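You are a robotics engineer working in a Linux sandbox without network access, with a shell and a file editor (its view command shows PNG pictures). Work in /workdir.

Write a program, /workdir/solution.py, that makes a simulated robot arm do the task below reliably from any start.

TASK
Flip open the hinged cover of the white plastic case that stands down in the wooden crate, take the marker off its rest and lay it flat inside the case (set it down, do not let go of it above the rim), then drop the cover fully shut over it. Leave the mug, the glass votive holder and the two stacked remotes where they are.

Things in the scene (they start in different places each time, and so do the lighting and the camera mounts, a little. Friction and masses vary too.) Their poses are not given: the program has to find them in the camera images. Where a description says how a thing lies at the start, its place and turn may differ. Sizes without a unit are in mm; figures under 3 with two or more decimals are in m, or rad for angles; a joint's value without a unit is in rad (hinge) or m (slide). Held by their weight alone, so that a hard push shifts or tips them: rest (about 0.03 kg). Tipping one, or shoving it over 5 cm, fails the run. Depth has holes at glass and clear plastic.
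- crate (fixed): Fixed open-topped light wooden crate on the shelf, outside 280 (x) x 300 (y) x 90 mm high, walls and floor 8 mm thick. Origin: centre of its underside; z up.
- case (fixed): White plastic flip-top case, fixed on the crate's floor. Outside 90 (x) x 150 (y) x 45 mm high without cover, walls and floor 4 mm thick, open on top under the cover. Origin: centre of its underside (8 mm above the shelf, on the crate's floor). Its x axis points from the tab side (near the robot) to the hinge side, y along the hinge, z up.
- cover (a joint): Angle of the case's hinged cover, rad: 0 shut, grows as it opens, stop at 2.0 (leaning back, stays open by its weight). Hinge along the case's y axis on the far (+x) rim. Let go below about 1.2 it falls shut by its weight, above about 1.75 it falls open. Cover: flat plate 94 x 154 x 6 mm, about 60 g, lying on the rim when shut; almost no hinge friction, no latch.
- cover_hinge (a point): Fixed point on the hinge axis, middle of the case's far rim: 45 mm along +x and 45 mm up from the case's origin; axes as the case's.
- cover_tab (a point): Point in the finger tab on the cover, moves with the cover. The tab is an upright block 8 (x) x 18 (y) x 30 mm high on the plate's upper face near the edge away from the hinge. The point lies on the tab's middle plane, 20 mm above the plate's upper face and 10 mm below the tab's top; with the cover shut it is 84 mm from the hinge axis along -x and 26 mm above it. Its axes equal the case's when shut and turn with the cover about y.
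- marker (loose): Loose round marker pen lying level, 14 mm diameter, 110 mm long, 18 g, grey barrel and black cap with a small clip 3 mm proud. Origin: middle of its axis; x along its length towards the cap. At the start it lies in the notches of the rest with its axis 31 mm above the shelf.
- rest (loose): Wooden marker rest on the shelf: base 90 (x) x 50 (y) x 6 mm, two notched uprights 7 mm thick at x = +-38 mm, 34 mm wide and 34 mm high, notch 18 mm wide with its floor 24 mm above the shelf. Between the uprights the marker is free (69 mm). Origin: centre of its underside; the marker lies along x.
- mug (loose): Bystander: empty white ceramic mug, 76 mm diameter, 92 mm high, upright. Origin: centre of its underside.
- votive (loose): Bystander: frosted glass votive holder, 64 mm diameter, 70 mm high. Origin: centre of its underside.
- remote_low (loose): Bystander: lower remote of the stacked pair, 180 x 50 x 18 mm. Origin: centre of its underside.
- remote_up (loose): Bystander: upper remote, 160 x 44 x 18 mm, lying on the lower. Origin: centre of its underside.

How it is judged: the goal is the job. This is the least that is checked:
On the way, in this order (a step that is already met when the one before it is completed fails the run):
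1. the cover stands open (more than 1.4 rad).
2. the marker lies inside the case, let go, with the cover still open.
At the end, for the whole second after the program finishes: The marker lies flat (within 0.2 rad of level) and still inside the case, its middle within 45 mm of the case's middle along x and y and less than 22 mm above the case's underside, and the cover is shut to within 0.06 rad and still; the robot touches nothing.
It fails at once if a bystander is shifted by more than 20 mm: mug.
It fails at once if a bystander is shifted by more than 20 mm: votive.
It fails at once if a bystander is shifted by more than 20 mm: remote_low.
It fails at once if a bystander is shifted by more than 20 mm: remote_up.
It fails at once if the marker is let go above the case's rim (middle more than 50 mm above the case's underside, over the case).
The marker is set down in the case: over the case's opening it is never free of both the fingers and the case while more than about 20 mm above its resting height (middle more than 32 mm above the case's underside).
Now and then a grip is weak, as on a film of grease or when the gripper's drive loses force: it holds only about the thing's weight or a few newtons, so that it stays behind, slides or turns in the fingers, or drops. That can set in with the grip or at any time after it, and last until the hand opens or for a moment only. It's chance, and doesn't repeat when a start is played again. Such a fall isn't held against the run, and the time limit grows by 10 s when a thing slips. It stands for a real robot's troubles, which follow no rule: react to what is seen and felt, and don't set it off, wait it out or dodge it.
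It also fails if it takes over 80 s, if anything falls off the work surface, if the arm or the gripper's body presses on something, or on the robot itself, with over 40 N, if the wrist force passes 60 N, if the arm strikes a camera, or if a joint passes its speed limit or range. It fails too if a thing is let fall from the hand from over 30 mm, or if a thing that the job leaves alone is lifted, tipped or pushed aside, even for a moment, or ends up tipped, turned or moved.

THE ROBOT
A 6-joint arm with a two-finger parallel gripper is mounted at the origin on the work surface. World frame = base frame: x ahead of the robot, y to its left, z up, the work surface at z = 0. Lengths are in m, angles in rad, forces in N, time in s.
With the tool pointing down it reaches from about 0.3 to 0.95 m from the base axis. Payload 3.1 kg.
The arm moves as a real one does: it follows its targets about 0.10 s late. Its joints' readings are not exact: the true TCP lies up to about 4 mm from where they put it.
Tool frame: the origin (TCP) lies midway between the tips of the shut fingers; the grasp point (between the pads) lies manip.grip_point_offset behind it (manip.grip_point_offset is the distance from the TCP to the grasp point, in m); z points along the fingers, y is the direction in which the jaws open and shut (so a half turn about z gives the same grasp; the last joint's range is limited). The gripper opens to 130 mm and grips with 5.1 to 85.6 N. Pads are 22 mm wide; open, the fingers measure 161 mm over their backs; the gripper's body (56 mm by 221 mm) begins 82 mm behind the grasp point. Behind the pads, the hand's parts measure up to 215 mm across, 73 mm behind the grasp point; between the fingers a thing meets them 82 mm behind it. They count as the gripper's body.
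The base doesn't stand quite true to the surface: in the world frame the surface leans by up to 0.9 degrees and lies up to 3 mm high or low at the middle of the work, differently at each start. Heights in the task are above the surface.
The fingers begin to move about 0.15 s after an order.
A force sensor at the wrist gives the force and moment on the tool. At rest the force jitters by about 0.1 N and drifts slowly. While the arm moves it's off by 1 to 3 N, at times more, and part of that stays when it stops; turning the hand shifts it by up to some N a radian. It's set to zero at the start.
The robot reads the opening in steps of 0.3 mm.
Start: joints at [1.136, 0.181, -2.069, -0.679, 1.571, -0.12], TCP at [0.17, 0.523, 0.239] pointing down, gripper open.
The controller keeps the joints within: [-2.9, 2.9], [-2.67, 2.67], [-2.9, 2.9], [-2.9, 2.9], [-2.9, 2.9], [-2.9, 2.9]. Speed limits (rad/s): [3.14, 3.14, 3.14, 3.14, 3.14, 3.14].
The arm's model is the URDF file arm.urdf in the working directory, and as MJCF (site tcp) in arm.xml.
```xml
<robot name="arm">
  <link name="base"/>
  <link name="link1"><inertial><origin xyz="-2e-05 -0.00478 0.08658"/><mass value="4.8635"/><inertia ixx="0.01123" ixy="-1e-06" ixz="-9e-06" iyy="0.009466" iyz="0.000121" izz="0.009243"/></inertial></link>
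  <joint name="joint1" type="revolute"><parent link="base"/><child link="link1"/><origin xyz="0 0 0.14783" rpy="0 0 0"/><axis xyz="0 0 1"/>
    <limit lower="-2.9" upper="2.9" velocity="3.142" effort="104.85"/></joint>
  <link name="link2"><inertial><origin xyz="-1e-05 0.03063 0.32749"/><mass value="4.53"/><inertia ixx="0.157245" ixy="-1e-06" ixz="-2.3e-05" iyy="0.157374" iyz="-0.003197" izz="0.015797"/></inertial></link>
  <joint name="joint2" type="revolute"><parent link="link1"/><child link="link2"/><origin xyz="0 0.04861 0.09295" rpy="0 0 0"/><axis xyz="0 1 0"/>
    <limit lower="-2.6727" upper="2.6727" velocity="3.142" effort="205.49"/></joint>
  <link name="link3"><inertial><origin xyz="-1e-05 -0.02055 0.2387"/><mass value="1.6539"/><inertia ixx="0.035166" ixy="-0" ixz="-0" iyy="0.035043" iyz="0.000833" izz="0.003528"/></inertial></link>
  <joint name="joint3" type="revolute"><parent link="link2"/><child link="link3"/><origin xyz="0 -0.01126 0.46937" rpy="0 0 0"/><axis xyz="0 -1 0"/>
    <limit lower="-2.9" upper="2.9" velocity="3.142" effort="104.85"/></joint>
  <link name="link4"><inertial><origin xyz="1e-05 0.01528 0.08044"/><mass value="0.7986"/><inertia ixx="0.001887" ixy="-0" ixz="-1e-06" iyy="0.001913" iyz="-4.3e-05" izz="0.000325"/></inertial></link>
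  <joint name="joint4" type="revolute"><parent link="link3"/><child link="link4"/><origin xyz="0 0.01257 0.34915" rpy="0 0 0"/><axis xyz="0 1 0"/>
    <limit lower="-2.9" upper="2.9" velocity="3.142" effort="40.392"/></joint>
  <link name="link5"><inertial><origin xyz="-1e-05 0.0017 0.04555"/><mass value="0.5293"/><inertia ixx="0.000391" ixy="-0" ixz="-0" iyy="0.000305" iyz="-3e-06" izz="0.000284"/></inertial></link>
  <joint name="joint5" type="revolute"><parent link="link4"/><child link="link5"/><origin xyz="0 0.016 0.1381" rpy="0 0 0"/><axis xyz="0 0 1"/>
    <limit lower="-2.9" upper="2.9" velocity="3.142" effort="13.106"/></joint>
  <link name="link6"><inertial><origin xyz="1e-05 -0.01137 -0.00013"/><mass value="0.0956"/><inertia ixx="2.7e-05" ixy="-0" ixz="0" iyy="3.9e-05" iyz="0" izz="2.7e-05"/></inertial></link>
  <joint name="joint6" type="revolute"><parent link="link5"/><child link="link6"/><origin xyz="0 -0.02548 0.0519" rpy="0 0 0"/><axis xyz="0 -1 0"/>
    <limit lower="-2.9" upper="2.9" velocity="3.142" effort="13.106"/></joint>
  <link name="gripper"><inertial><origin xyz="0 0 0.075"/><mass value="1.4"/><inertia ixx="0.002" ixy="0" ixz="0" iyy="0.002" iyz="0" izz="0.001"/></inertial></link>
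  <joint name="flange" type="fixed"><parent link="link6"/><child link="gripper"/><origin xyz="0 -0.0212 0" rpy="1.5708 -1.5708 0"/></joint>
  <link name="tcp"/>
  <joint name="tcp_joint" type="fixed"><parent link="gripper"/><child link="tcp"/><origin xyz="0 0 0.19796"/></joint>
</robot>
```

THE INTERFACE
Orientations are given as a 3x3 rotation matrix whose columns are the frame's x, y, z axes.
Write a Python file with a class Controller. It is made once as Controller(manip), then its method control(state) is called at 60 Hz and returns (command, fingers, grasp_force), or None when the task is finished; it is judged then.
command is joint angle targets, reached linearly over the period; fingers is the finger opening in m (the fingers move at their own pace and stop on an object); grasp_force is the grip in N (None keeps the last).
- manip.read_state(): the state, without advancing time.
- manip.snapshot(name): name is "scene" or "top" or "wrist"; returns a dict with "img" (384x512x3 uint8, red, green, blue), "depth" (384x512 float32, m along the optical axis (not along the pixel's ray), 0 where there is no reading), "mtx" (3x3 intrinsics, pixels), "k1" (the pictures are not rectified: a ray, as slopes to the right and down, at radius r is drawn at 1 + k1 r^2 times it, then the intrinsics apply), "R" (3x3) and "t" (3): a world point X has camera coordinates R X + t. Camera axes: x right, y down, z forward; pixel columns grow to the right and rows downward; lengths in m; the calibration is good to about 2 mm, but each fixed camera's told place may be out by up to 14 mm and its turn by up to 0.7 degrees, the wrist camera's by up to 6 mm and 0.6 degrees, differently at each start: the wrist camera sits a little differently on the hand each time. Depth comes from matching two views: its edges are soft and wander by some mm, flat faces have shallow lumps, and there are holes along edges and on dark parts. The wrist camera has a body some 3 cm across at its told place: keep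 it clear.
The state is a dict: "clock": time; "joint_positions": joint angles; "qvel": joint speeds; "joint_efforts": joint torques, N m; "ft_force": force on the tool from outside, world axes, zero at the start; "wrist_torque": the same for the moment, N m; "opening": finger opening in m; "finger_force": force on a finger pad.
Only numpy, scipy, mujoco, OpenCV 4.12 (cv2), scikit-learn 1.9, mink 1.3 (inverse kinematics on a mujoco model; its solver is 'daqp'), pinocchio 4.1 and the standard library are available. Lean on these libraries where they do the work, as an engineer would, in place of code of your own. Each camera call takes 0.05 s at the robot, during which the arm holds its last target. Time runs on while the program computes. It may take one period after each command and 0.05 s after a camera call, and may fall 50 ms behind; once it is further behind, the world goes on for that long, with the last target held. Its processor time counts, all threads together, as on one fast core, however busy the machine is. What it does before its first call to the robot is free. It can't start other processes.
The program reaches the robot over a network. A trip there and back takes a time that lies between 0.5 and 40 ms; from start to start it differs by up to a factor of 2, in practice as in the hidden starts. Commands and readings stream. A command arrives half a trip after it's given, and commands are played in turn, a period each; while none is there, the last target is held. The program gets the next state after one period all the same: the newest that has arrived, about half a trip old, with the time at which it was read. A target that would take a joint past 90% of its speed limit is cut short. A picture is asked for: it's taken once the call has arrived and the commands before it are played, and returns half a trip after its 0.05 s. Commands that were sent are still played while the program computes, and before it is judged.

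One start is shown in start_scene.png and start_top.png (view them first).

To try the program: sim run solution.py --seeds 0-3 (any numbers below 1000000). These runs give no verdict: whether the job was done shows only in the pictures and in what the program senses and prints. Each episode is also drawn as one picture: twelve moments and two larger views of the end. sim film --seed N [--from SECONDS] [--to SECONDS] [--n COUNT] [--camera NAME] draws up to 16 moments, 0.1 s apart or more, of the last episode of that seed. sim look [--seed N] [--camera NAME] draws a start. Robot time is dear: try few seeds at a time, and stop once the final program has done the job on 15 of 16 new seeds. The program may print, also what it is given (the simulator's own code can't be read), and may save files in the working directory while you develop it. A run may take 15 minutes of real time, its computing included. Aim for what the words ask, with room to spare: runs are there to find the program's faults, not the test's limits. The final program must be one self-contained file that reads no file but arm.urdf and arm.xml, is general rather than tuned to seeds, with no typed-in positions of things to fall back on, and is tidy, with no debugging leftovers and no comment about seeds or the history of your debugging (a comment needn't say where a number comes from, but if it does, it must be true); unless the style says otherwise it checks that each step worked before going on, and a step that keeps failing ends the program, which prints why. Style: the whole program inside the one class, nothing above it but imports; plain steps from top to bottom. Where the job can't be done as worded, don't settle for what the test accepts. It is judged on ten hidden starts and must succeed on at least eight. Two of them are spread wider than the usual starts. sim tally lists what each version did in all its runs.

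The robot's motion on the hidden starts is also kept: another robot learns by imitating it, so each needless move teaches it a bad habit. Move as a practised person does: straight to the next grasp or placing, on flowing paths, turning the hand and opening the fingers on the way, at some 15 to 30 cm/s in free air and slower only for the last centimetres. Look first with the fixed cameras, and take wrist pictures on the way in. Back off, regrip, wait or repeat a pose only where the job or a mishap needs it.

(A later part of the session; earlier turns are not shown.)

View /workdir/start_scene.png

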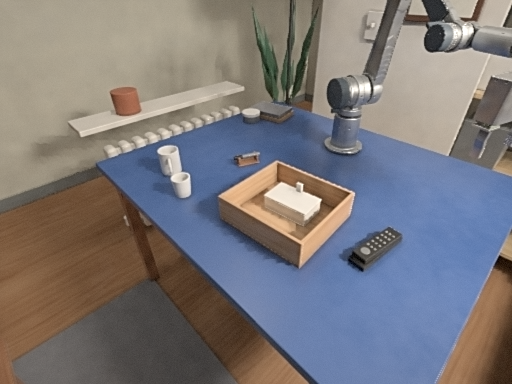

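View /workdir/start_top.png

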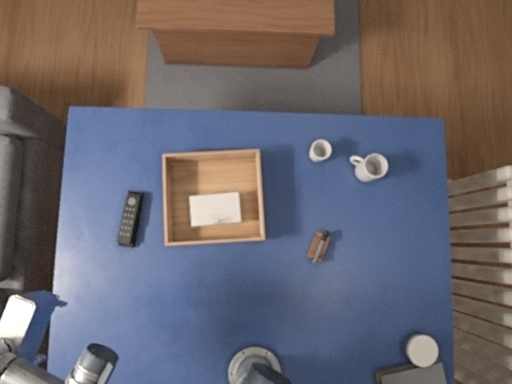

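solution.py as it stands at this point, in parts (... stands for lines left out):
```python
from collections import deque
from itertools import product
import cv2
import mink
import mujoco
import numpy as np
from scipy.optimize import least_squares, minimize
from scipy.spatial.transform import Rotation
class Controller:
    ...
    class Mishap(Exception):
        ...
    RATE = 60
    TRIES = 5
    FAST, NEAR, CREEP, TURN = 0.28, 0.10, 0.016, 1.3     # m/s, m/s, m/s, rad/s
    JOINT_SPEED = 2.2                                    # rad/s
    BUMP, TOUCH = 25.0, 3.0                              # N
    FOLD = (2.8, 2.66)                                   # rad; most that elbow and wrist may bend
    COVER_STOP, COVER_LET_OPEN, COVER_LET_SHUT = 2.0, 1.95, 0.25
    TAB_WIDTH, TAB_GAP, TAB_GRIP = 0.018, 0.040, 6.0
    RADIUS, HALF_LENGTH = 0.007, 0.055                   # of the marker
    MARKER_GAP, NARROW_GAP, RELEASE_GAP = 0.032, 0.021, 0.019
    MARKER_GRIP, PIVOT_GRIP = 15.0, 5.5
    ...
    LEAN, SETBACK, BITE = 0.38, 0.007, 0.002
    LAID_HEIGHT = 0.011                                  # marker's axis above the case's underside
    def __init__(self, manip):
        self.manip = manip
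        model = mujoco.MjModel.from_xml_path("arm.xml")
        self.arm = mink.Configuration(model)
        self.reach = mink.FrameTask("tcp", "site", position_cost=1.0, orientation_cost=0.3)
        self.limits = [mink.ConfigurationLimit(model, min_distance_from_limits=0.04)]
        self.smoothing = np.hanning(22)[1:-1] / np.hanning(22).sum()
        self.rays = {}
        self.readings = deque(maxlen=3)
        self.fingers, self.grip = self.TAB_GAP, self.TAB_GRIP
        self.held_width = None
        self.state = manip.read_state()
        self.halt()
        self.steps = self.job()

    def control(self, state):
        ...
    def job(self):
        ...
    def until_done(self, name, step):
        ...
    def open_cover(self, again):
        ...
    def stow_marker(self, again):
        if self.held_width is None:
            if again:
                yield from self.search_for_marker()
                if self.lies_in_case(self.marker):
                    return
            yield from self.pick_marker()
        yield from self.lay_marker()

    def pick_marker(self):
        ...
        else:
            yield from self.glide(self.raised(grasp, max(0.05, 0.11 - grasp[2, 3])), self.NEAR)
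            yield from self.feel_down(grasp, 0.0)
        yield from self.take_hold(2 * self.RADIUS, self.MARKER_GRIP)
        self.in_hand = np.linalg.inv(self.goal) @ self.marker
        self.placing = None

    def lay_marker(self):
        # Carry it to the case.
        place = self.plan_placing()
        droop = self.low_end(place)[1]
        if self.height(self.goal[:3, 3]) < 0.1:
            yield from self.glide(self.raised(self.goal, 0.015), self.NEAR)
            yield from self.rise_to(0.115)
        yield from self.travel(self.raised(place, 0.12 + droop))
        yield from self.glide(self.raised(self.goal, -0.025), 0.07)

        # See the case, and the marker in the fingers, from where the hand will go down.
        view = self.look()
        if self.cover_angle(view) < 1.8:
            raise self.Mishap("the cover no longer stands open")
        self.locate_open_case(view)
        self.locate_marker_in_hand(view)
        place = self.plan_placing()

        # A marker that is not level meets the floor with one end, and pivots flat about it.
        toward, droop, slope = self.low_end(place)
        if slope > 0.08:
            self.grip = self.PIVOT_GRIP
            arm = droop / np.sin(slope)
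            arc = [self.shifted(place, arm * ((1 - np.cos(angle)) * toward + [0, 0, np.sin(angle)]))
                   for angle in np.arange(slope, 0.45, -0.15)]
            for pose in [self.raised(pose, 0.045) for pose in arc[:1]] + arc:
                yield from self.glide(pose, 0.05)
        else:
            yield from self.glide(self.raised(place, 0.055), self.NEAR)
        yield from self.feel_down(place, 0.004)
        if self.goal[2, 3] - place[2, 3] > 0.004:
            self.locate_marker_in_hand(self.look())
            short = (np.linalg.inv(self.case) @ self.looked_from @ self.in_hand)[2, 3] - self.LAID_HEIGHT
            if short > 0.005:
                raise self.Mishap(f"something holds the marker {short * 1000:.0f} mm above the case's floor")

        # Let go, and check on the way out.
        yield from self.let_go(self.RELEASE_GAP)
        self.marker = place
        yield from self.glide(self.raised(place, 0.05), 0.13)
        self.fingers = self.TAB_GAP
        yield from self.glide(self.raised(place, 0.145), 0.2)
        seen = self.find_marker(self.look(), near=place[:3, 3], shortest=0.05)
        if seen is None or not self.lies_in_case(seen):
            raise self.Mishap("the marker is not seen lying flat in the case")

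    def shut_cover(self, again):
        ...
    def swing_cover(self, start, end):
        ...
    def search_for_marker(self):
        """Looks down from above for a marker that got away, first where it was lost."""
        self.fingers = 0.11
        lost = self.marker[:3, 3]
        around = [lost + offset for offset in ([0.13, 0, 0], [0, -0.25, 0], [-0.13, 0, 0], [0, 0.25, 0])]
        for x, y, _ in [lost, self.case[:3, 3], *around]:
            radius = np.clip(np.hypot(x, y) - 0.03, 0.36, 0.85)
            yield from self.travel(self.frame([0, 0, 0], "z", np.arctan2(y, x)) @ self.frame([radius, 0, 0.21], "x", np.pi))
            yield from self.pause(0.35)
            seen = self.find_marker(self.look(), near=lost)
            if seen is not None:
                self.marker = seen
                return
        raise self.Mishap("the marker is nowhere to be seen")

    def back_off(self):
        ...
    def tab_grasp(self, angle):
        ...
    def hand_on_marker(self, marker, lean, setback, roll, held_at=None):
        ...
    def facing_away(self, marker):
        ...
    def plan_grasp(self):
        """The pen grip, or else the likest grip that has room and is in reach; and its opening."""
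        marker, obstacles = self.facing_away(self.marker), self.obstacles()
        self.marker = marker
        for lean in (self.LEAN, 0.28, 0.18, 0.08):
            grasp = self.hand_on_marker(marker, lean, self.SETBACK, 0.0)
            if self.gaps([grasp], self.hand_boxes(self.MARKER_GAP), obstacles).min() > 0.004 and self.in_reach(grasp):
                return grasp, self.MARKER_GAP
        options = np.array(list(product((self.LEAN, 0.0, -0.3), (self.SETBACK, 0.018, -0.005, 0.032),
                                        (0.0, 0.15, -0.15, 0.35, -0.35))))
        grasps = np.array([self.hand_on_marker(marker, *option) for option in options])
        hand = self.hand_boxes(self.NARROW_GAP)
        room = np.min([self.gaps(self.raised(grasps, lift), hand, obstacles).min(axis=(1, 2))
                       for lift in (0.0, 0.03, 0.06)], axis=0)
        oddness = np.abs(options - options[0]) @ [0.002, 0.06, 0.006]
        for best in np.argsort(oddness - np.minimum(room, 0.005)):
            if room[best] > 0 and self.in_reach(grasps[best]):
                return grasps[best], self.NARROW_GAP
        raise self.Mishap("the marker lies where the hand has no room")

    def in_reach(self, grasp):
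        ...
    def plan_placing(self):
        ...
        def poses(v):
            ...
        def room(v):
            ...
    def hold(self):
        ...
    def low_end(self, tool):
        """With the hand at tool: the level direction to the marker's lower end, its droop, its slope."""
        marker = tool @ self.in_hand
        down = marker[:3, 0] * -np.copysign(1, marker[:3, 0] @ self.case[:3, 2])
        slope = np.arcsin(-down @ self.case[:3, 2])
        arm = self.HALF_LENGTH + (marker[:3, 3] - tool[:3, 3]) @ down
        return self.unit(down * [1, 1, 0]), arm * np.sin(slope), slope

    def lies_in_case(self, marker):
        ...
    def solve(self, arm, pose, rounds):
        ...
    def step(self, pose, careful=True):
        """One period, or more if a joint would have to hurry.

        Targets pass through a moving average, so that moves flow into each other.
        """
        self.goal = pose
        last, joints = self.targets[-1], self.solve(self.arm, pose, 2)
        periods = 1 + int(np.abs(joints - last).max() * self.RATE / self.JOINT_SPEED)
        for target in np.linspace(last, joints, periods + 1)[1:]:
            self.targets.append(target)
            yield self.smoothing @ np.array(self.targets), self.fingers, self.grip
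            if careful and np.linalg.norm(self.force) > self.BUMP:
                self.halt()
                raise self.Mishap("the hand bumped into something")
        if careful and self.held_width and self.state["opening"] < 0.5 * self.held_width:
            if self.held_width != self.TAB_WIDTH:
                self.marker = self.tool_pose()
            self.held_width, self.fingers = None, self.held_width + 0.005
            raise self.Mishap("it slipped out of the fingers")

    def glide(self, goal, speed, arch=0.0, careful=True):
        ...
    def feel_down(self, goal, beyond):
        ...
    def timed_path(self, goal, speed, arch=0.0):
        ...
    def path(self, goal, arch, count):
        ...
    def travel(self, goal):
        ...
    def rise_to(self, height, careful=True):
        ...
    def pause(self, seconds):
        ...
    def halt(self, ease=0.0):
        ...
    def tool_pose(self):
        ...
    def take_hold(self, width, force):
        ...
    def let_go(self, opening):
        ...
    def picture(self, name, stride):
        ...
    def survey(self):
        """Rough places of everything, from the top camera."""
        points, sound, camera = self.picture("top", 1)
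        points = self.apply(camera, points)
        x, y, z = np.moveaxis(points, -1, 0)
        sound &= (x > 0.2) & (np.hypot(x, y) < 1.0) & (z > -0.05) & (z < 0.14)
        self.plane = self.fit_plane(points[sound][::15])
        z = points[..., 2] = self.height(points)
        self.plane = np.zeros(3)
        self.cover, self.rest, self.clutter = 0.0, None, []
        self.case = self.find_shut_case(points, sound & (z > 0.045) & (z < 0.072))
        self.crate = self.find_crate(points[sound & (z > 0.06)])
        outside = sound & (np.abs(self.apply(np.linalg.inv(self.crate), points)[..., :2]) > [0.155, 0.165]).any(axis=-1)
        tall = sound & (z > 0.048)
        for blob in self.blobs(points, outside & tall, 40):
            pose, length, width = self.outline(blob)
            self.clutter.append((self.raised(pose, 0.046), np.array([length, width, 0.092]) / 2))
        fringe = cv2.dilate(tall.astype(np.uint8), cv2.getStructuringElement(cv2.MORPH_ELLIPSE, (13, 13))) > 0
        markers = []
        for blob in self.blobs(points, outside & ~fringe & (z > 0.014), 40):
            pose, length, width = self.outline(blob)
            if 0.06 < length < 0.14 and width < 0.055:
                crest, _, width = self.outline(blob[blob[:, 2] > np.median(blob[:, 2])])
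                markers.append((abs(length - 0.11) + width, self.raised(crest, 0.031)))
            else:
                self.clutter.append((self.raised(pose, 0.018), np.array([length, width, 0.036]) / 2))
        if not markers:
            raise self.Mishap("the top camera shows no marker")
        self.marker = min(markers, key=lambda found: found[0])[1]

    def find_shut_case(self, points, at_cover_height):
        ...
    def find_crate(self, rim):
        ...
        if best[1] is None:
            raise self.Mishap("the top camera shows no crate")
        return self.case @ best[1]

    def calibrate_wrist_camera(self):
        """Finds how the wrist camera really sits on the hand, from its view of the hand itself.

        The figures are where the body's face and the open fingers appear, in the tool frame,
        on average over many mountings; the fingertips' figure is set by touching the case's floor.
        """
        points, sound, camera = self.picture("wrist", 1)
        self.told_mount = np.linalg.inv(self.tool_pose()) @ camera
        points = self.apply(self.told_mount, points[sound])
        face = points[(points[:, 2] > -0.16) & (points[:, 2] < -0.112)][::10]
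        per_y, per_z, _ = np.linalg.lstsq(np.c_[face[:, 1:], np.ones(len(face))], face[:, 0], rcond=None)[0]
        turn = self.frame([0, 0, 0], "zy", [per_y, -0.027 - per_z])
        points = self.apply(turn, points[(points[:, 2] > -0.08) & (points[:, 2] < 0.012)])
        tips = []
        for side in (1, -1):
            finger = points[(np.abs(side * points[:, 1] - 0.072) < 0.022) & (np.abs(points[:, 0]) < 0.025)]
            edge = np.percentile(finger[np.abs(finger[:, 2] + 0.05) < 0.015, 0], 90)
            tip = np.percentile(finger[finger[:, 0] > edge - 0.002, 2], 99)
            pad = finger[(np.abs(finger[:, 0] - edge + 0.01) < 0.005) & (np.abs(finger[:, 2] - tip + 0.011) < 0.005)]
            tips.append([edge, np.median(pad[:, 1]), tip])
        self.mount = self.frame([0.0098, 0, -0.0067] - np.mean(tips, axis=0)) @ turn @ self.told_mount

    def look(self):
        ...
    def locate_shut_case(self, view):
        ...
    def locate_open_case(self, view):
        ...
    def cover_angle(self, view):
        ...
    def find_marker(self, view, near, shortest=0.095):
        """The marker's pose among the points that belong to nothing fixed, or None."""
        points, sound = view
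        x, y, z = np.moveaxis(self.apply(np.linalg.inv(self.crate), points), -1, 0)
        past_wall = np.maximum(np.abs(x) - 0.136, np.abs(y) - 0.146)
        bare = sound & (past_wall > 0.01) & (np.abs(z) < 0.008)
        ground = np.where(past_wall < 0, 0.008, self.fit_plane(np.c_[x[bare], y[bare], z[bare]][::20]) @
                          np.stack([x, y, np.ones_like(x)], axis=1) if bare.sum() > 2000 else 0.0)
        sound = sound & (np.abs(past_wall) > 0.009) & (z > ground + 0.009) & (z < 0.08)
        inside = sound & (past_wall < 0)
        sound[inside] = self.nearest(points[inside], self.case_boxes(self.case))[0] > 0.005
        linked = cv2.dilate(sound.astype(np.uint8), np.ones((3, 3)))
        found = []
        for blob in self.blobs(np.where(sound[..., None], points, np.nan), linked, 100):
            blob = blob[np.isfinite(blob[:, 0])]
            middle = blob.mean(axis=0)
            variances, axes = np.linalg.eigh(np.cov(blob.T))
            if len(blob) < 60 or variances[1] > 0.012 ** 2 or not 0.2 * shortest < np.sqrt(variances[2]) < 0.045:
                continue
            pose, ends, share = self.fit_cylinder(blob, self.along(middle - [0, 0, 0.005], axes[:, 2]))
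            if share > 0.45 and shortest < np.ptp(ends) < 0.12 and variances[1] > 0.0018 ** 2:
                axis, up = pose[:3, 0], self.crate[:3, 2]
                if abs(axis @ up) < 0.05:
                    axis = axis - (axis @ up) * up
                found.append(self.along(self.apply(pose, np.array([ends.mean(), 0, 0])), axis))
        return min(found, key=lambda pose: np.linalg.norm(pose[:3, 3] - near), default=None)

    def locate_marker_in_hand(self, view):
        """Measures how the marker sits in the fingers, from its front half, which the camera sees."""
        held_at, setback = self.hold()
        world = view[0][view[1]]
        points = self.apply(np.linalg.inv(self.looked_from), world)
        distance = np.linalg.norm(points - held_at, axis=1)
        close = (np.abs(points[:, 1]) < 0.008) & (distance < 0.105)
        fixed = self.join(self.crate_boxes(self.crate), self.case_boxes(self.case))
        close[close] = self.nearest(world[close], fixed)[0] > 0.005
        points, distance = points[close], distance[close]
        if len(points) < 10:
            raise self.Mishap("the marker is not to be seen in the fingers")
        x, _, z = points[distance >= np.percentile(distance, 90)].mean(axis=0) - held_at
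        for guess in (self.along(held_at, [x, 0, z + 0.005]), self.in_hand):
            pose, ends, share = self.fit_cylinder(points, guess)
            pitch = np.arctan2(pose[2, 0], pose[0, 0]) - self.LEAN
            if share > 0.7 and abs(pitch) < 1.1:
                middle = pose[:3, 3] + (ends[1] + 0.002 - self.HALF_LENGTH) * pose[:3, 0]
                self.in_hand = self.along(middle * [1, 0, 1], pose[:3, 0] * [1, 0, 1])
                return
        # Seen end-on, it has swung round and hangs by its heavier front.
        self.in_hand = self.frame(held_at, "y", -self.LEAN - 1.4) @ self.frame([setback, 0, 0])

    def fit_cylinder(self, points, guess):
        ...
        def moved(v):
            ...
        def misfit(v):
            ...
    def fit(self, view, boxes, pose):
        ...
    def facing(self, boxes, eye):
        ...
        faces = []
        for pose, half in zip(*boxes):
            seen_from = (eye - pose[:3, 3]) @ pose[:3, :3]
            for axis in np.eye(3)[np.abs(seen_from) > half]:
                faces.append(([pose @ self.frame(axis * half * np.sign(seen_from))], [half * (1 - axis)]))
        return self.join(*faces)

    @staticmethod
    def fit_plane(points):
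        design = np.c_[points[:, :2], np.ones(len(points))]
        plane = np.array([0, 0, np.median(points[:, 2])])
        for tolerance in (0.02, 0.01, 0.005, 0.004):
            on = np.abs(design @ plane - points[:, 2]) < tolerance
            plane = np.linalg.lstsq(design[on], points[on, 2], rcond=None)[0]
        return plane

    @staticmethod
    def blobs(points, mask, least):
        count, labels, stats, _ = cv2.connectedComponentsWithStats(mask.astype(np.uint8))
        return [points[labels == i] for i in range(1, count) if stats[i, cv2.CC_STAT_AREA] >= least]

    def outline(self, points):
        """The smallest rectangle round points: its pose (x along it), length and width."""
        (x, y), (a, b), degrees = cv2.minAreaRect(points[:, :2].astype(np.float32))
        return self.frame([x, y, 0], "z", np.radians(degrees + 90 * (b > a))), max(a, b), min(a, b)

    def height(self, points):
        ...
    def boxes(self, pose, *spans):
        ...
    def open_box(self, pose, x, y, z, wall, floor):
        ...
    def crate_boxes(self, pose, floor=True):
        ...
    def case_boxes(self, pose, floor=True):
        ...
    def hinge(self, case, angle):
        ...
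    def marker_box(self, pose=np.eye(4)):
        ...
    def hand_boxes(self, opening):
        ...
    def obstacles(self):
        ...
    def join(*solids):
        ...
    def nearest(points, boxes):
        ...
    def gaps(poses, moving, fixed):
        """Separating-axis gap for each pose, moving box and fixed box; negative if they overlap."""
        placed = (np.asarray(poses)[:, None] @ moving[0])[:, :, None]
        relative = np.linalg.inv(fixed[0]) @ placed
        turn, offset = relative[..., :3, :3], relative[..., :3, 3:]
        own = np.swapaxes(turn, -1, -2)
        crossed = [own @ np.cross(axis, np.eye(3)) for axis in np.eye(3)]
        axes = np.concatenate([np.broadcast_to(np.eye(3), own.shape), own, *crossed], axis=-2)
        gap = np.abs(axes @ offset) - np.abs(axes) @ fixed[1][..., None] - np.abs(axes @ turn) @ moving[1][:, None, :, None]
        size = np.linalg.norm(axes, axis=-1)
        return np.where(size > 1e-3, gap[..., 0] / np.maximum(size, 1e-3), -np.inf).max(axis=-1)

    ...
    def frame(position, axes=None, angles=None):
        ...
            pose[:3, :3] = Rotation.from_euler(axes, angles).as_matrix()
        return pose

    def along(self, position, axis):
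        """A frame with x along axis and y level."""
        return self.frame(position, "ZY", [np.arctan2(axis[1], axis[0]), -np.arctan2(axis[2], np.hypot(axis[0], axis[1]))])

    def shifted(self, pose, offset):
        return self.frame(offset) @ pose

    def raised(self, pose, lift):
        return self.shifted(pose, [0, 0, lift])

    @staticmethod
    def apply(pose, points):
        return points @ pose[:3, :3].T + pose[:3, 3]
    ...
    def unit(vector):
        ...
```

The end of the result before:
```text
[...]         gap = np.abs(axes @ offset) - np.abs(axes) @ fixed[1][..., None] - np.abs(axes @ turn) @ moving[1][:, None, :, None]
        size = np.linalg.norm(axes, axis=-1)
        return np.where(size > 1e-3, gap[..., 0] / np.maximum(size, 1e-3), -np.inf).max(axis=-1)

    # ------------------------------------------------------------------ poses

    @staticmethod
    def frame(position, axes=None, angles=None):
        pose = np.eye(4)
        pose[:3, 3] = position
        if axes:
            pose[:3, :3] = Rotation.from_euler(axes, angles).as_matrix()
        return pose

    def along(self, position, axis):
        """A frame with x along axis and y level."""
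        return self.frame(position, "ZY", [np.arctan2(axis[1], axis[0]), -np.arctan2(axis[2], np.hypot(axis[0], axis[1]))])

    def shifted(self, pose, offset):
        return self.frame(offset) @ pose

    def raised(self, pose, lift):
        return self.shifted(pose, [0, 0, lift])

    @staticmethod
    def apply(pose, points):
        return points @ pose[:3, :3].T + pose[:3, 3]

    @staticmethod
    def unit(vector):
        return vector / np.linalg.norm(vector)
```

```bash
cd /workdir; python - <<'E'
s=open('solution.py').read()
def rep(a,b):
    global s
    assert s.count(a)==1,a
    s=s.replace(a,b)
def between(a,b,t):
    global s
    i=s.index(a);j=s.index(b,i);s=s[:i]+t+s[j:]
rep("        yield from self.lay_marker()\n","""        yield from self.carry_marker_to_case()
        yield from self.set_marker_down()
        yield from self.leave_marker()
""")
rep("""    def lay_marker(self):
        # Carry it to the case.
""","    def carry_marker_to_case(self):\n")
rep("""        self.locate_marker_in_hand(view)
        place = self.plan_placing()

""","""        self.locate_marker_in_hand(view)

    def set_marker_down(self):
        place = self.plan_placing()

""")
rep("""        yield from self.feel_down(place, 0.004)
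        if""","""        yield from self.feel_down(place, 0.004)

        # An early touch may be the floor all the same, if the marker has slid down in the fingers.
        if""")
between("        # Let go, and check on","        if seen is None or not","""    def leave_marker(self):
        laid = self.marker = self.goal
        yield from self.let_go(self.RELEASE_GAP)
        yield from self.glide(self.raised(laid, 0.05), 0.13)
        self.fingers = self.TAB_GAP
        yield from self.glide(self.raised(laid, 0.145), 0.2)
        seen = self.find_marker(self.look(), near=laid[:3, 3], shortest=0.05)
""")
rep("""            if self.held_width != self.TAB_WIDTH:
                self.marker = self.tool_pose()
            self.held_width, self.fingers = None, self.held_width + 0.005
            raise self.Mishap("it slipped out of the fingers")
""","""            raise self.slipped()

    def slipped(self):
        \"\"\"Notes that the fingers are empty, and where a marker was lost.\"\"\"
        if self.held_width != self.TAB_WIDTH:
            self.marker = self.tool_pose()
        self.held_width, self.fingers = None, self.held_width + 0.005
        return self.Mishap("it slipped out of the fingers")
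""")
rep("""raise self.Mishap("the marker is not to be seen in the fingers")""","raise self.slipped()")
between("        The figures are where",'        """\n        points, sound, camera = self.picture("wrist", 1)',"        The figures say where the body's face and the open fingers should appear in the tool frame.\n")
between("        ground = np.where(past_wall","        sound = sound & (np.abs(past_wall)","""        a, b, c = self.fit_plane(np.c_[x[bare], y[bare], z[bare]][::20]) if bare.sum() > 2000 else (0, 0, 0)
        ground = np.where(past_wall < 0, 0.008, a * x + b * y + c)
""")
rep("""            yield from self.travel(self.frame([0, 0, 0], "z", np.arctan2(y, x)) @ self.frame([radius, 0, 0.21], "x", np.pi))
""","""            bearing = self.frame([0, 0, 0], "z", np.arctan2(y, x))
            yield from self.travel(bearing @ self.frame([radius, 0, 0.21], "x", np.pi))
""")
rep("""        return self.frame(position, "ZY", [np.arctan2(axis[1], axis[0]), -np.arctan2(axis[2], np.hypot(axis[0], axis[1]))])""","""        x, y, z = axis
        return self.frame(position, "ZY", [np.arctan2(y, x), -np.arctan2(z, np.hypot(x, y))])""")
rep("""        gap = np.abs(axes @ offset) - np.abs(axes) @ fixed[1][..., None] - np.abs(axes @ turn) @ moving[1][:, None, :, None]
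""","""        reach = np.abs(axes) @ fixed[1][..., None] + np.abs(axes @ turn) @ moving[1][:, None, :, None]
        gap = np.abs(axes @ offset) - reach
""")
rep("""    def shifted(self, pose, offset):
        return self.frame(offset) @ pose

""","")
rep("return self.shifted(pose, [0, 0, lift])","return self.frame([0, 0, lift]) @ pose")
rep("self.shifted(place, arm * ((1 - np.cos(angle)) * toward + [0, 0, np.sin(angle)]))","self.frame(arm * ((1 - np.cos(angle)) * toward + [0, 0, np.sin(angle)])) @ place")
rep("""
    @staticmethod
    def unit(vector):
        return vector / np.linalg.norm(vector)
""","")
rep("self.unit(down * [1, 1, 0])","down * [1, 1, 0] / np.hypot(down[0], down[1])")
rep("""        self.plane = self.fit_plane(points[sound][::15])
        z = points[..., 2] = self.height(points)
        self.plane = np.zeros(3)
""","""        a, b, c = self.fit_plane(points[sound][::15])
        z = points[..., 2] = z - a * x - b * y - c
""")
rep("        self.cover, self.rest, self.clutter = 0.0, None, []\n","")
rep("""        self.held_width = None
        self.state = manip""","""        self.held_width = None                           # of what is in the fingers
        self.in_hand = None                              # the marker's pose in the tool frame
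        self.placing = None                              # the last solution of plan_placing
        self.crate = self.case = self.marker = self.rest = None
        self.cover = 0.0                                 # its angle
        self.clutter = []                                # boxes round the bystanders
        self.plane = np.zeros(3)                         # the surface: z = a x + b y + c
        self.state = manip""")
rep("likest grip","nearest grip")
rep("the nearest grip that has room and is in reach; and its opening.","the nearest to it that has room and is in reach; and the opening for it.")
open('solution.py','w').write(s)
E
awk 'length>120{print FILENAME": "FNR}' solution.py; sim run solution.py --seeds 100-107
```

```text
seed 100: ran (20.77 s)
  peaks (forces smoothed over 0.04 s; joint_speed as a share of its limit): {'wrist_N': 11.55, 'joint_speed': 0.53}
  printed:
    Done: the marker lies in the case and the cover is shut.
seed 101: ran (19.97 s)
  peaks (forces smoothed over 0.04 s; joint_speed as a share of its limit): {'wrist_N': 9.08, 'joint_speed': 0.41}
  printed:
    Done: the marker lies in the case and the cover is shut.
seed 102: ran (20.54 s)
  peaks (forces smoothed over 0.04 s; joint_speed as a share of its limit): {'wrist_N': 14.2, 'joint_speed': 0.56}
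  printed:
    Done: the marker lies in the case and the cover is shut.
seed 103: ran (25.45 s)
  peaks (forces smoothed over 0.04 s; joint_speed as a share of its limit): {'wrist_N': 10.76, 'joint_speed': 0.46}
  printed:
    Try 1 to lay the marker in the case failed: it slipped out of the fingers
    Done: the marker lies in the case and the cover is shut.
seed 104: ran (20.07 s)
  peaks (forces smoothed over 0.04 s; joint_speed as a share of its limit): {'wrist_N': 10.54, 'joint_speed': 0.42}
  printed:
    Done: the marker lies in the case and the cover is shut.
seed 105: ran (24.57 s)
  peaks (forces smoothed over 0.04 s; joint_speed as a share of its limit): {'wrist_N': 9.39, 'joint_speed': 0.45}
  printed:
    Try 1 to lay the marker in the case failed: it slipped out of the fingers
    Done: the marker lies in the case and the cover is shut.
seed 106: ran (24.05 s)
  peaks (forces smoothed over 0.04 s; joint_speed as a share of its limit): {'wrist_N': 11.59, 'joint_speed': 0.59}
  printed:
    Try 1 to lay the marker in the case failed: it slipped out of the fingers
    Done: the marker lies in the case and the cover is shut.
seed 107: ran (24.66 s)
  peaks (forces smoothed over 0.04 s; joint_speed as a share of its limit): {'wrist_N': 11.45, 'joint_speed': 0.61}
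  printed:
    Try 1 to lay the marker in the case failed: it slipped out of the fingers
    Done: the marker lies in the case and the cover is shut.
seed 100 drawn, picture: /workdir/pics/film_36_100.png
seed 101 drawn, picture: /workdir/pics/film_36_101.png
seed 102 drawn, picture: /workdir/pics/film_36_102.png
seed 103 drawn, picture: /workdir/pics/film_36_103.png
seed 104 drawn, picture: /workdir/pics/film_36_104.png
seed 105 drawn, picture: /workdir/pics/film_36_105.png
seed 106 drawn, picture: /workdir/pics/film_36_106.png
seed 107 drawn, picture: /workdir/pics/film_36_107.png
8 run
```

View /workdir/pics/film_36_103.png

```bash
cd /workdir; for s in 103 105 106 107; do sim film --seed $s --from 8.4 --to 12.8 --n 12 --camera wrist; done
```

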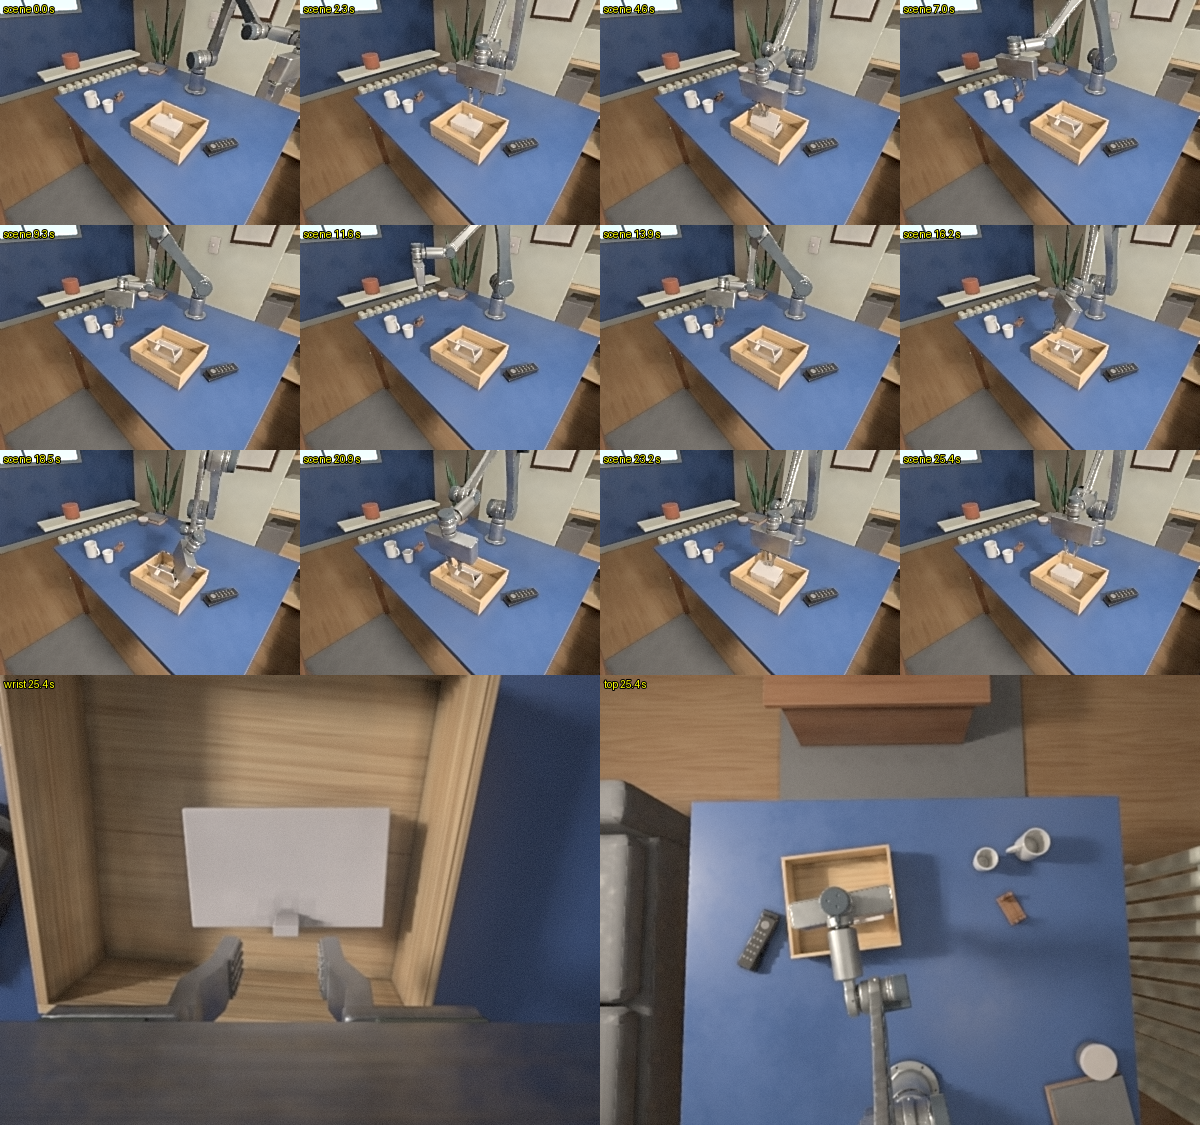

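```text
picture: /workdir/pics/part_2_103.png
picture: /workdir/pics/part_3_105.png
picture: /workdir/pics/part_4_106.png
picture: /workdir/pics/part_5_107.png
```

View /workdir/pics/part_3_105.png

View /workdir/pics/part_4_106.png

View /workdir/pics/part_5_107.png

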